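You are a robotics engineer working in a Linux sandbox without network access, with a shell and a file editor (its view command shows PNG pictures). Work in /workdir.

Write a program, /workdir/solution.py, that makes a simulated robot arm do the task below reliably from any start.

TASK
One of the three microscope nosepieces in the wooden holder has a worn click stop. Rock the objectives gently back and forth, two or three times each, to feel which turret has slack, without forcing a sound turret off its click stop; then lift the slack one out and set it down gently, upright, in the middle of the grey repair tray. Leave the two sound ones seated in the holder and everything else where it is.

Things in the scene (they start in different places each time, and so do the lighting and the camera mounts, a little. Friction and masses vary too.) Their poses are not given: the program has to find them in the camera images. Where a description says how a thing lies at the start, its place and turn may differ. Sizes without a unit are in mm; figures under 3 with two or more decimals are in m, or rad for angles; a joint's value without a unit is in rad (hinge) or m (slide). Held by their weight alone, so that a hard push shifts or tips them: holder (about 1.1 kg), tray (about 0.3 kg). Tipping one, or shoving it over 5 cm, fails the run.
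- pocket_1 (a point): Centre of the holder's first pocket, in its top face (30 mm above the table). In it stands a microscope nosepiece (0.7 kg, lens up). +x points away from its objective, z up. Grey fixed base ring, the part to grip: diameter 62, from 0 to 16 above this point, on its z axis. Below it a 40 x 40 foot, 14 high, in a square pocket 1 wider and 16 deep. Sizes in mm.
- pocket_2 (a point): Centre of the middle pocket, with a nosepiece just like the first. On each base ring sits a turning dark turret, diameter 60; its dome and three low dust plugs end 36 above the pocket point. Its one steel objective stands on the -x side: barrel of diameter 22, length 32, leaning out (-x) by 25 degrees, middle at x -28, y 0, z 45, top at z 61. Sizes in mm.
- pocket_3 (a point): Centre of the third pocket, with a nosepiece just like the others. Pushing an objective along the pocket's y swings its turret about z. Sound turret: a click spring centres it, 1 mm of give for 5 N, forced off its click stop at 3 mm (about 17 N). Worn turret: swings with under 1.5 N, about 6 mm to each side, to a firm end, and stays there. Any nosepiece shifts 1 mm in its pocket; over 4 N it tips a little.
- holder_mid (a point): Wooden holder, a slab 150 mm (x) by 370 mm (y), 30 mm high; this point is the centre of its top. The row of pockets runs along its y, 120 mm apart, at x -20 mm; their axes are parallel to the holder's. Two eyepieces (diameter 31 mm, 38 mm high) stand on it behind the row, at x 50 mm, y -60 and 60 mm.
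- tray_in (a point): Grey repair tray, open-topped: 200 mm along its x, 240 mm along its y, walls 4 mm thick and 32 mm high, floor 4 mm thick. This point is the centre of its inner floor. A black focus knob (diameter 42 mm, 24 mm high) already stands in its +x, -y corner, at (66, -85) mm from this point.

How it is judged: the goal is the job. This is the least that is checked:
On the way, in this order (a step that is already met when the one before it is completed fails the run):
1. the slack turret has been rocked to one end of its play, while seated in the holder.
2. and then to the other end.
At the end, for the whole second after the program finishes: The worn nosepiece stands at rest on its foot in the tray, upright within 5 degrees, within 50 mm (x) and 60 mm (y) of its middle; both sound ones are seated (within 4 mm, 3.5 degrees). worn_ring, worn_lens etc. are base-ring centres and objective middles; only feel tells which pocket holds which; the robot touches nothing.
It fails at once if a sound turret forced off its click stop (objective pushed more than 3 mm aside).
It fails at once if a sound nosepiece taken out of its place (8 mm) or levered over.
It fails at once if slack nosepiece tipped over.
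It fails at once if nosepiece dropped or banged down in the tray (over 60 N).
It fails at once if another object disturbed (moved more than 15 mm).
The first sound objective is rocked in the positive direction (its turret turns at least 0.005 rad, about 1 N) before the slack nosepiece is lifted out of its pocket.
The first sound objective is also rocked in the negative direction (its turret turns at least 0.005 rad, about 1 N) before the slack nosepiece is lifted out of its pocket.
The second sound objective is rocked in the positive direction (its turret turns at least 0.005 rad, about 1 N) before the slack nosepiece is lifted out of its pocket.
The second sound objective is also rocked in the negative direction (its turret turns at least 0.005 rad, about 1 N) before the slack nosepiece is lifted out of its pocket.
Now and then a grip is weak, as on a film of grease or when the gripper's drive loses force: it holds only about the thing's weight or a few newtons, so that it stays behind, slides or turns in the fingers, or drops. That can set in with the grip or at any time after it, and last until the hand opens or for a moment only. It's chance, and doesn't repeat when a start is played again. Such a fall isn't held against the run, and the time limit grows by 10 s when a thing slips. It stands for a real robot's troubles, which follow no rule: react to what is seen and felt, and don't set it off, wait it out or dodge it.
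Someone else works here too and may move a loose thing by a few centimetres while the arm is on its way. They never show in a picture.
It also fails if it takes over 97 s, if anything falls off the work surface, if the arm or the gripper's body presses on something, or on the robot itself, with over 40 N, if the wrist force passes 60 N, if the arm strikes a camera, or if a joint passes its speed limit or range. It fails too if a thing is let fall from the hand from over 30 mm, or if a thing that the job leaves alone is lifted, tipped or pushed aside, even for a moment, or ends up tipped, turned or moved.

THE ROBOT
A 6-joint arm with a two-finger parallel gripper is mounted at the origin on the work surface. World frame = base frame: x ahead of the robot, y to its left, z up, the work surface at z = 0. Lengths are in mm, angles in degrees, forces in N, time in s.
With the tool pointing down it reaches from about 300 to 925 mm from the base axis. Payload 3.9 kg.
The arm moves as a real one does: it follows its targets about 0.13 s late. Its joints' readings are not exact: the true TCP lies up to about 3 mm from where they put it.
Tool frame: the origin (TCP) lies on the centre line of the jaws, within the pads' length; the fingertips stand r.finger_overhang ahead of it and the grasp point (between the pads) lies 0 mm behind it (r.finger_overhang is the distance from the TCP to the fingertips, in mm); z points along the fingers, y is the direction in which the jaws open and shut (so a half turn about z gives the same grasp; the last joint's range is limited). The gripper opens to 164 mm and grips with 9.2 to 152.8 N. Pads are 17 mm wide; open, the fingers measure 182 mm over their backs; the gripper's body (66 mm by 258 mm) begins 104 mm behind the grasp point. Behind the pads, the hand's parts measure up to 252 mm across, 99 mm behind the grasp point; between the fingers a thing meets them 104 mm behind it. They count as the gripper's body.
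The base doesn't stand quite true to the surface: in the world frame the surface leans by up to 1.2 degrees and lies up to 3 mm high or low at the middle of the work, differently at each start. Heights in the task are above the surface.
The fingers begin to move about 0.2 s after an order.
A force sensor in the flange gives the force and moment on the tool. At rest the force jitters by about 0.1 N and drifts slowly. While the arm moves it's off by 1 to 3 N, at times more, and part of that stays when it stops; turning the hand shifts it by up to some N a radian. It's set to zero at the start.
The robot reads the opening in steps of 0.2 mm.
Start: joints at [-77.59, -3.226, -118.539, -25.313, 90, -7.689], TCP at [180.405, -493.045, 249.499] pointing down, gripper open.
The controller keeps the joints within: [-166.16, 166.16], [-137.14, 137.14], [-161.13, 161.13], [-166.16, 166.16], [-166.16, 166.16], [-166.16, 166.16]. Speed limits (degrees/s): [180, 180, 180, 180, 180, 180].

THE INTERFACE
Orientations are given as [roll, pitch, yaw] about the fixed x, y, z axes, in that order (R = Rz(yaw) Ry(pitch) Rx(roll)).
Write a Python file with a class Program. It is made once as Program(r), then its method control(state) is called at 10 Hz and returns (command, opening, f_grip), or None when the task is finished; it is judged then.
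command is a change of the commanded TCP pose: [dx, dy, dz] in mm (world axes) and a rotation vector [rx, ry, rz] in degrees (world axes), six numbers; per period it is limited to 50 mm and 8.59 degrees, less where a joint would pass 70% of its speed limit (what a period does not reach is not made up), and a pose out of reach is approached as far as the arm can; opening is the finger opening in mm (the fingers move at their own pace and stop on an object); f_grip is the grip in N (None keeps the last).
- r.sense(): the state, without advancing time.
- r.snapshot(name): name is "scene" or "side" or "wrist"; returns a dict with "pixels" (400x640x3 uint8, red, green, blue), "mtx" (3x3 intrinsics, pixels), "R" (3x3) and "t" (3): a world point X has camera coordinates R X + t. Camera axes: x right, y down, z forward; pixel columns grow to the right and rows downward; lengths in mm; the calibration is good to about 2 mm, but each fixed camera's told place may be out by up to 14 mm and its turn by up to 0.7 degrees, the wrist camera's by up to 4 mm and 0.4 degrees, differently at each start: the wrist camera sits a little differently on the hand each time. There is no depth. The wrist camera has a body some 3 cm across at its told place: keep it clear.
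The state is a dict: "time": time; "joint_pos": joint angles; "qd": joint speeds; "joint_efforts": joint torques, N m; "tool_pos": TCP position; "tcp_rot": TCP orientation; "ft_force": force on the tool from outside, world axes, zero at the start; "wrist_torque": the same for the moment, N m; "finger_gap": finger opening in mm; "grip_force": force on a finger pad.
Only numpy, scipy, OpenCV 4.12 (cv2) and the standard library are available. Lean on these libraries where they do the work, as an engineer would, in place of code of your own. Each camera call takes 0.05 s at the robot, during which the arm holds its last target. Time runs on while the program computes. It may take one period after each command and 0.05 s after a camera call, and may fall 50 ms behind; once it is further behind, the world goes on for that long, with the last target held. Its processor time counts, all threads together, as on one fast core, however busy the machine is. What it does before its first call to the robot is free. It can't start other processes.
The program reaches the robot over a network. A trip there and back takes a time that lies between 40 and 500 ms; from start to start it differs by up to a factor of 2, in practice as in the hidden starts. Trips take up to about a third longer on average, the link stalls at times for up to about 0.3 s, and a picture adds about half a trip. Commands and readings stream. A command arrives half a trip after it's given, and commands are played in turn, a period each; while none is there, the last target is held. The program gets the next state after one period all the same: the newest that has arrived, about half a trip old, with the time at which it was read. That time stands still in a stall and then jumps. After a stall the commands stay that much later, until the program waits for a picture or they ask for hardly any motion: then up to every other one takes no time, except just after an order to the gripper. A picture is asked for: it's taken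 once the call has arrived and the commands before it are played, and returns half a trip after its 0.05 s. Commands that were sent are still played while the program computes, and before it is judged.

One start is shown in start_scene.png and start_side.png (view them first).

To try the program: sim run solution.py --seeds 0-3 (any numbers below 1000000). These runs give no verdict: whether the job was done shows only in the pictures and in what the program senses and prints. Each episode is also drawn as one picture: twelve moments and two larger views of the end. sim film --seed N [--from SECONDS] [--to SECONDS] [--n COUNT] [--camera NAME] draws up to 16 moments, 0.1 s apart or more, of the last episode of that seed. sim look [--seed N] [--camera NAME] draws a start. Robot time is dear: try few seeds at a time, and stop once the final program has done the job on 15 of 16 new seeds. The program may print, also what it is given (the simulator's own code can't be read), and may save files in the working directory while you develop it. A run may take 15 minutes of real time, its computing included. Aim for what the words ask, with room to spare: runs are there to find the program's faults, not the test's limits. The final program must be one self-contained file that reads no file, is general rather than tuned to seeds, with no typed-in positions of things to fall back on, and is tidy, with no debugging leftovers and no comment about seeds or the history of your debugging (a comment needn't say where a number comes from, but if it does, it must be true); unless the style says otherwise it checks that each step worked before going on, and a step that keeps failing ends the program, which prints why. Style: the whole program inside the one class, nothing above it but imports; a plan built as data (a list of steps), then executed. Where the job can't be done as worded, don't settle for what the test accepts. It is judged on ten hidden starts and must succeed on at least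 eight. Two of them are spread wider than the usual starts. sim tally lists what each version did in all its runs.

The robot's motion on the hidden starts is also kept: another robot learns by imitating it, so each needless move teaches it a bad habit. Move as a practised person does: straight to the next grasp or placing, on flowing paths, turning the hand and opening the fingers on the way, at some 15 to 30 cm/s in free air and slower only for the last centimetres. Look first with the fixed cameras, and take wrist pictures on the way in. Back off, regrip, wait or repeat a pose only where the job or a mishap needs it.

View /workdir/start_scene.png

View /workdir/start_side.png

```bash
cd /workdir; ls -la; sim --help; sim run --help; sim look --help; sim film --help; nproc; python3 -V
```

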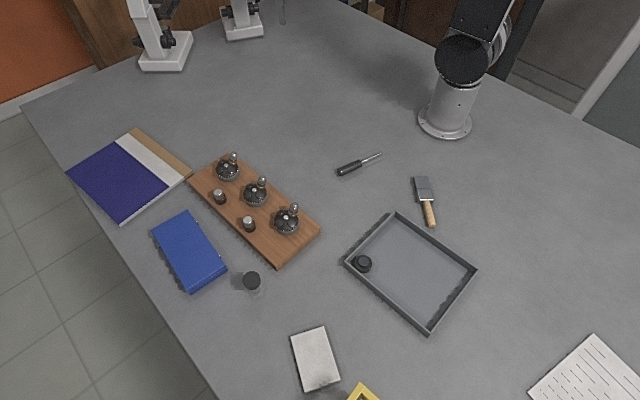

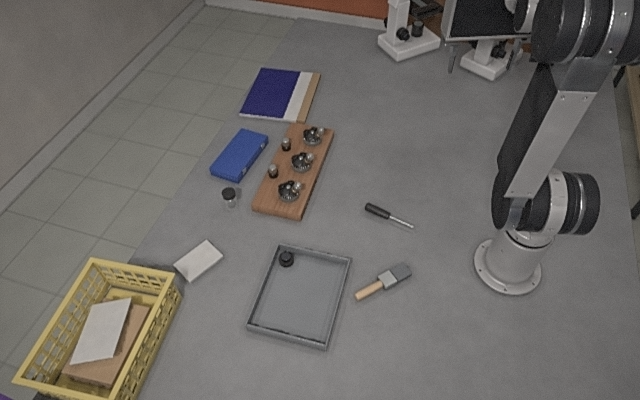

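```text
total 708
drwxr-xr-x  3 agent agent   4096 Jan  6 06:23 .
drwxr-xr-x 23 root  root    4096 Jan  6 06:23 ..
drwxr-xr-x  2 agent agent   4096 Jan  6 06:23 pics
-rw-r--r--  1 agent agent 351754 Jan  1  1970 start_scene.png
-rw-r--r--  1 agent agent 358799 Jan  1  1970 start_side.png
usage: sim [-h] {run,look,film,tally} ...

positional arguments:
  {run,look,film,tally}

options:
  -h, --help            show this help message and exit
usage: sim run [-h] [--seeds SEEDS] [--film] program

positional arguments:
  program

options:
  -h, --help     show this help message and exit
  --seeds SEEDS
  --film
usage: sim look [-h] [--seed SEED] [--camera CAMERA]

options:
  -h, --help       show this help message and exit
  --seed SEED
  --camera CAMERA
usage: sim film [-h] [--seed SEED] [--from START] [--to STOP] [--n N]
                [--camera CAMERA]

options:
  -h, --help       show this help message and exit
  --seed SEED
  --from START
  --to STOP
  --n N
  --camera CAMERA
4
Python 3.13.15
```

```bash
cd /workdir; ls pics; for s in 0 1 2 3; do sim look --seed $s; done; sim look --seed 0 --camera wrist; ls pics; python3 -c "import matplotlib, PIL; print('ok')"; pip list 2>/dev/null
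```

```text
picture: /workdir/pics/look_1.png
picture: /workdir/pics/look_2.png
picture: /workdir/pics/look_3.png
picture: /workdir/pics/look_4.png
picture: /workdir/pics/look_5.png
look_1.png
look_2.png
look_3.png
look_4.png
look_5.png
Traceback (most recent call last):
  File "<string>", line 1, in <module>
    import matplotlib, PIL; print('ok')
    ^^^^^^^^^^^^^^^^^^^^^^
ModuleNotFoundError: No module named 'matplotlib'
```

View /workdir/pics/look_1.png

View /workdir/pics/look_2.png

View /workdir/pics/look_3.png

View /workdir/pics/look_5.png

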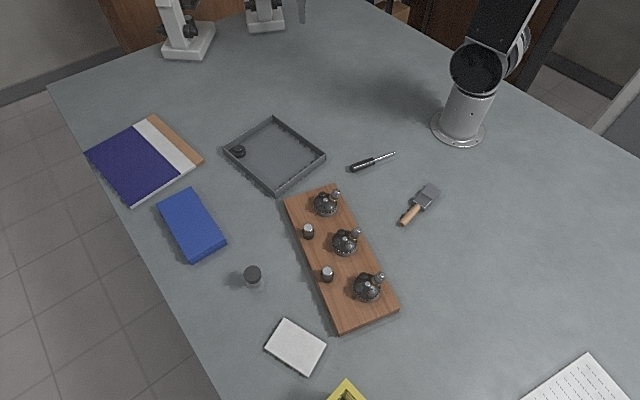

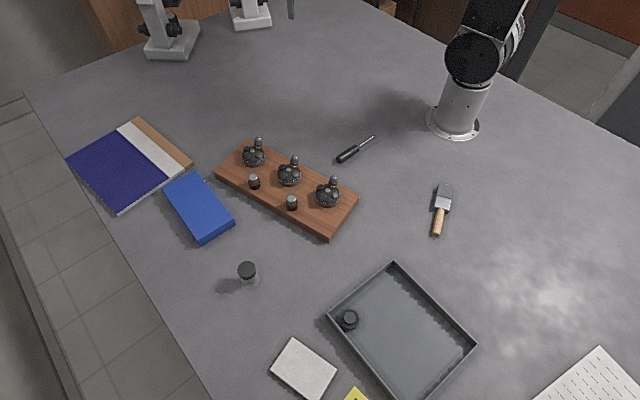

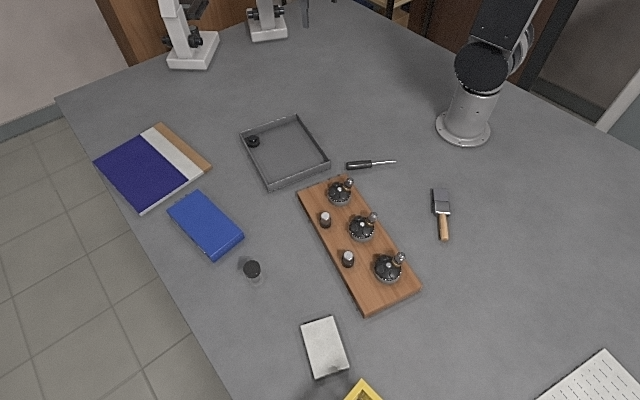

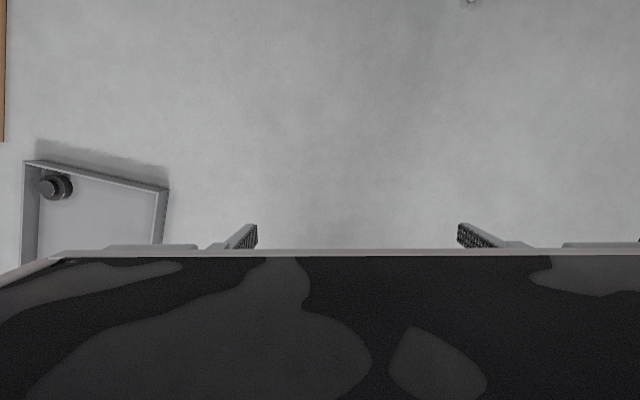

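```bash
mkdir -p /workdir/dev /workdir/data; cd /workdir; cat > dev/probe0.py <<'E'
import numpy as np, pickle, time, os
class Program:
    def __init__(s, r):
        s.r=r
        print([a for a in dir(r) if not a.startswith('_')], r.finger_overhang)
        st=r.sense(); print(st)
        d={'st':st}
        for n in ('scene','side','wrist'):
            d[n]=r.snapshot(n); print(n, r.sense()['time'], d[n].keys(), np.round(d[n]['mtx'],1).tolist(), np.round(-d[n]['R'].T@d[n]['t'],1), np.round(d[n]['R'],3).tolist())
        k=len([f for f in os.listdir('/workdir/data') if f.startswith('p0_')])
        pickle.dump(d,open('/workdir/data/p0_%d_%d.pkl'%(k,os.getpid()),'wb'))
    def control(s, st):
        return None
E
sim run dev/probe0.py --seeds 0-3; ls data pics
```

```text
seed 0: ran (1.8 s)
  peaks (forces smoothed over 0.04 s; joint_speed as a share of its limit): {'wrist_N': 0.03, 'joint_speed': 0.0}
  printed:
    ['PlanningError', 'finger_overhang', 'sense', 'snapshot'] 11.0
    {'time': 0.0, 'joint_pos': array([ -77.59147599,   -3.22254112, -118.5730767 ,  -25.28836462,
             90.00033517,   -7.6933536 ]), 'qd': array([ 0.04789941, -0.05087063, -0.08300258, -0.05790783, -0.07505232,
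           -0.00498323]), 'joint_efforts': array([-9.88306936e-02, -3.08610033e+01,  2.96584327e+01, -7.87351710e+00,
           -2.58850758e-02,  2.08935752e-02]), 'tool_pos': array([ 180.3079053 , -492.66539656,  249.05205584]), 'tcp_rot': array([-1.79991345e+02,  6.15664833e-02, -6.98981179e+01]), 'ft_force': array([0., 0., 0.]), 'wrist_torque': array([-5.33934054e-05, -7.51262272e-04,  4.54446361e-04]), 'grip_force': 0.0, 'finger_gap': 164.052}
    scene 0.125 dict_keys(['pixels', 'mtx', 'R', 't']) [[356.9, 0.0, 320.7], [0.0, 356.9, 196.7], [0.0, 0.0, 1.0]] [862.9 362.  823.2] [[-0.777, 0.63, 0.021], [0.51, 0.648, -0.566], [-0.37, -0.429, -0.824]]
    side 0.2667 dict_keys(['pixels', 'mtx', 'R', 't']) [[447.4, 0.0, 323.4], [0.0, 447.4, 197.9], [0.0, 0.0, 1.0]] [ 274.8  713.8 1010.4] [[-0.942, -0.336, 0.015], [-0.266, 0.72, -0.641], [0.205, -0.608, -0.767]]
    wrist 0.4667 dict_keys(['pixels', 'mtx', 'R', 't']) [[293.4, 0.0, 327.6], [0.0, 293.4, 202.2], [0.0, 0.0, 1.0]] [ 227.3 -551.3  471.3] [[-0.939, -0.343, -0.002], [-0.336, 0.919, 0.206], [-0.069, 0.195, -0.978]]
seed 1: ran (1.81 s)
  peaks (forces smoothed over 0.04 s; joint_speed as a share of its limit): {'wrist_N': 0.04, 'joint_speed': 0.0}
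  printed:
    ['PlanningError', 'finger_overhang', 'sense', 'snapshot'] 11.0
    {'time': 0.0, 'joint_pos': array([ -77.58989471,   -3.22100816, -118.57568559,  -25.29042007,
             90.00044376,   -7.68809813]), 'qd': array([-0.00653183, -0.01110663, -0.10576271,  0.00181548,  0.10749519,
            0.09935035]), 'joint_efforts': array([  0.48344139, -31.27408999,  29.56761475,  -7.83897942,
             0.08813478,   0.04901846]), 'tool_pos': array([ 180.31980474, -492.65011111,  249.02136654]), 'tcp_rot': array([-1.79990964e+02,  6.36203826e-02, -6.99017918e+01]), 'ft_force': array([0., 0., 0.]), 'wrist_torque': array([0.00870756, 0.0058047 , 0.0032811 ]), 'grip_force': 0.0, 'finger_gap': 164.052}
    scene 0.1333 dict_keys(['pixels', 'mtx', 'R', 't']) [[356.9, 0.0, 320.7], [0.0, 356.9, 196.7], [0.0, 0.0, 1.0]] [881.5 352.9 763.7] [[-0.752, 0.659, 0.018], [0.529, 0.619, -0.581], [-0.394, -0.427, -0.814]]
    side 0.3083 dict_keys(['pixels', 'mtx', 'R', 't']) [[447.4, 0.0, 323.4], [0.0, 447.4, 197.9], [0.0, 0.0, 1.0]] [ 291.1  739.6 1017.6] [[-0.954, -0.298, 0.006], [-0.231, 0.727, -0.646], [0.188, -0.618, -0.763]]
    wrist 0.4667 dict_keys(['pixels', 'mtx', 'R', 't']) [[293.4, 0.0, 327.6], [0.0, 293.4, 202.2], [0.0, 0.0, 1.0]] [ 227.3 -551.3  471.3] [[-0.939, -0.343, -0.002], [-0.336, 0.919, 0.206], [-0.069, 0.195, -0.978]]
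seed 2: ran (1.89 s)
  peaks (forces smoothed over 0.04 s; joint_speed as a share of its limit): {'wrist_N': 0.04, 'joint_speed': 0.0}
  printed:
    ['PlanningError', 'finger_overhang', 'sense', 'snapshot'] 11.0
    {'time': 0.0, 'joint_pos': array([ -77.58672326,   -3.22059525, -118.57460681,  -25.28853761,
             89.99885448,   -7.68650853]), 'qd': array([-0.04327495, -0.08001264,  0.05671206,  0.01520545,  0.06057566,
           -0.08515629]), 'joint_efforts': array([ -0.23246845, -30.89971969,  29.68043037,  -7.87992782,
            -0.03448989,  -0.0379667 ]), 'tool_pos': array([ 180.33879175, -492.64047653,  249.02055173]), 'tcp_rot': array([-1.79992378e+02,  6.50388674e-02, -6.99002097e+01]), 'ft_force': array([0., 0., 0.]), 'wrist_torque': array([-0.00013367,  0.00126502,  0.00095394]), 'grip_force': 0.0, 'finger_gap': 164.052}
    scene 0.225 dict_keys(['pixels', 'mtx', 'R', 't']) [[356.9, 0.0, 320.7], [0.0, 356.9, 196.7], [0.0, 0.0, 1.0]] [876.5 372.7 800.4] [[-0.77, 0.637, -0.004], [0.523, 0.628, -0.577], [-0.365, -0.447, -0.817]]
    side 0.4 dict_keys(['pixels', 'mtx', 'R', 't']) [[447.4, 0.0, 323.4], [0.0, 447.4, 197.9], [0.0, 0.0, 1.0]] [ 269.   732.9 1047.1] [[-0.942, -0.336, -0.012], [-0.251, 0.725, -0.642], [0.224, -0.601, -0.767]]
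    wrist 0.5583 dict_keys(['pixels', 'mtx', 'R', 't']) [[293.4, 0.0, 327.6], [0.0, 293.4, 202.2], [0.0, 0.0, 1.0]] [ 227.3 -551.3  471.3] [[-0.939, -0.343, -0.002], [-0.336, 0.919, 0.206], [-0.069, 0.195, -0.978]]
seed 3: ran (1.71 s)
  peaks (forces smoothed over 0.04 s; joint_speed as a share of its limit): {'wrist_N': 0.05, 'joint_speed': 0.0}
  printed:
    ['PlanningError', 'finger_overhang', 'sense', 'snapshot'] 11.0
    {'time': 0.0, 'joint_pos': array([ -77.5884316 ,   -3.22120627, -118.54308877,  -25.28869014,
             90.0040264 ,   -7.68912586]), 'qd': array([-0.05285755,  0.00991282,  0.02578232,  0.023585  , -0.01318086,
           -0.06895917]), 'joint_efforts': array([-5.57903736e-01, -3.14532223e+01,  3.32072423e+01, -7.79046400e+00,
           -5.27938917e-02, -7.78192527e-03]), 'tool_pos': array([ 180.40308095, -492.88112461,  249.32581908]), 'tcp_rot': array([-1.79991569e+02,  3.23551971e-02, -6.98993045e+01]), 'ft_force': array([0., 0., 0.]), 'wrist_torque': array([-0.00685498,  0.00107368,  0.00522572]), 'grip_force': 0.0, 'finger_gap': 164.052}
    scene 0.1083 dict_keys(['pixels', 'mtx', 'R', 't']) [[356.9, 0.0, 320.7], [0.0, 356.9, 196.7], [0.0, 0.0, 1.0]] [865.3 365.5 802.6] [[-0.768, 0.641, -0.019], [0.536, 0.625, -0.568], [-0.352, -0.447, -0.823]]
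    side 0.2417 dict_keys(['pixels', 'mtx', 'R', 't']) [[447.4, 0.0, 323.4], [0.0, 447.4, 197.9], [0.0, 0.0, 1.0]] [ 233.9  750.7 1000.2] [[-0.947, -0.322, -0.013], [-0.228, 0.697, -0.68], [0.227, -0.64, -0.734]]
    wrist 0.3833 dict_keys(['pixels', 'mtx', 'R', 't']) [[293.4, 0.0, 327.6], [0.0, 293.4, 202.2], [0.0, 0.0, 1.0]] [ 227.3 -551.5  471.7] [[-0.939, -0.343, -0.002], [-0.336, 0.919, 0.206], [-0.069, 0.194, -0.979]]
4 run
data:
p0_0_1143.pkl
p0_1_1141.pkl
p0_2_1139.pkl
p0_3_1142.pkl

pics:
look_1.png
look_2.png
look_3.png
look_4.png
look_5.png
```

```bash
cd /workdir; cat > dev/rect.py <<'E'
import numpy as np, cv2, pickle, glob
def rect(s,z,x0=150,x1=950,y0=-500,y1=500,res=2.5):
    P=s['mtx']@np.c_[s['R'],s['t']]
    H=P@np.array([[0,res,x0],[res,0,y0],[0,0,z],[0,0,1.]])
    return cv2.warpPerspective(s['pixels'],H,(int((y1-y0)/res),int((x1-x0)/res)),flags=cv2.INTER_LINEAR|cv2.WARP_INVERSE_MAP)
if __name__=='__main__':
    rows=[]
    for f in sorted(glob.glob('data/p0_*')):
        d=pickle.load(open(f,'rb'))
        rows.append(np.hstack([rect(d[n],30) for n in('scene','side')]))
    im=np.hstack([np.vstack(rows[:2]),np.vstack(rows[2:])])
    cv2.imwrite('pics/t.png',im[...,::-1])
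    w=d['wrist']['pixels']
    cv2.imwrite('pics/t2.png',cv2.resize(w[190:290,180:560,::-1],None,fx=4,fy=4,interpolation=cv2.INTER_CUBIC))
E
python3 dev/rect.py
```

View /workdir/pics/t.png

View /workdir/pics/t2.png

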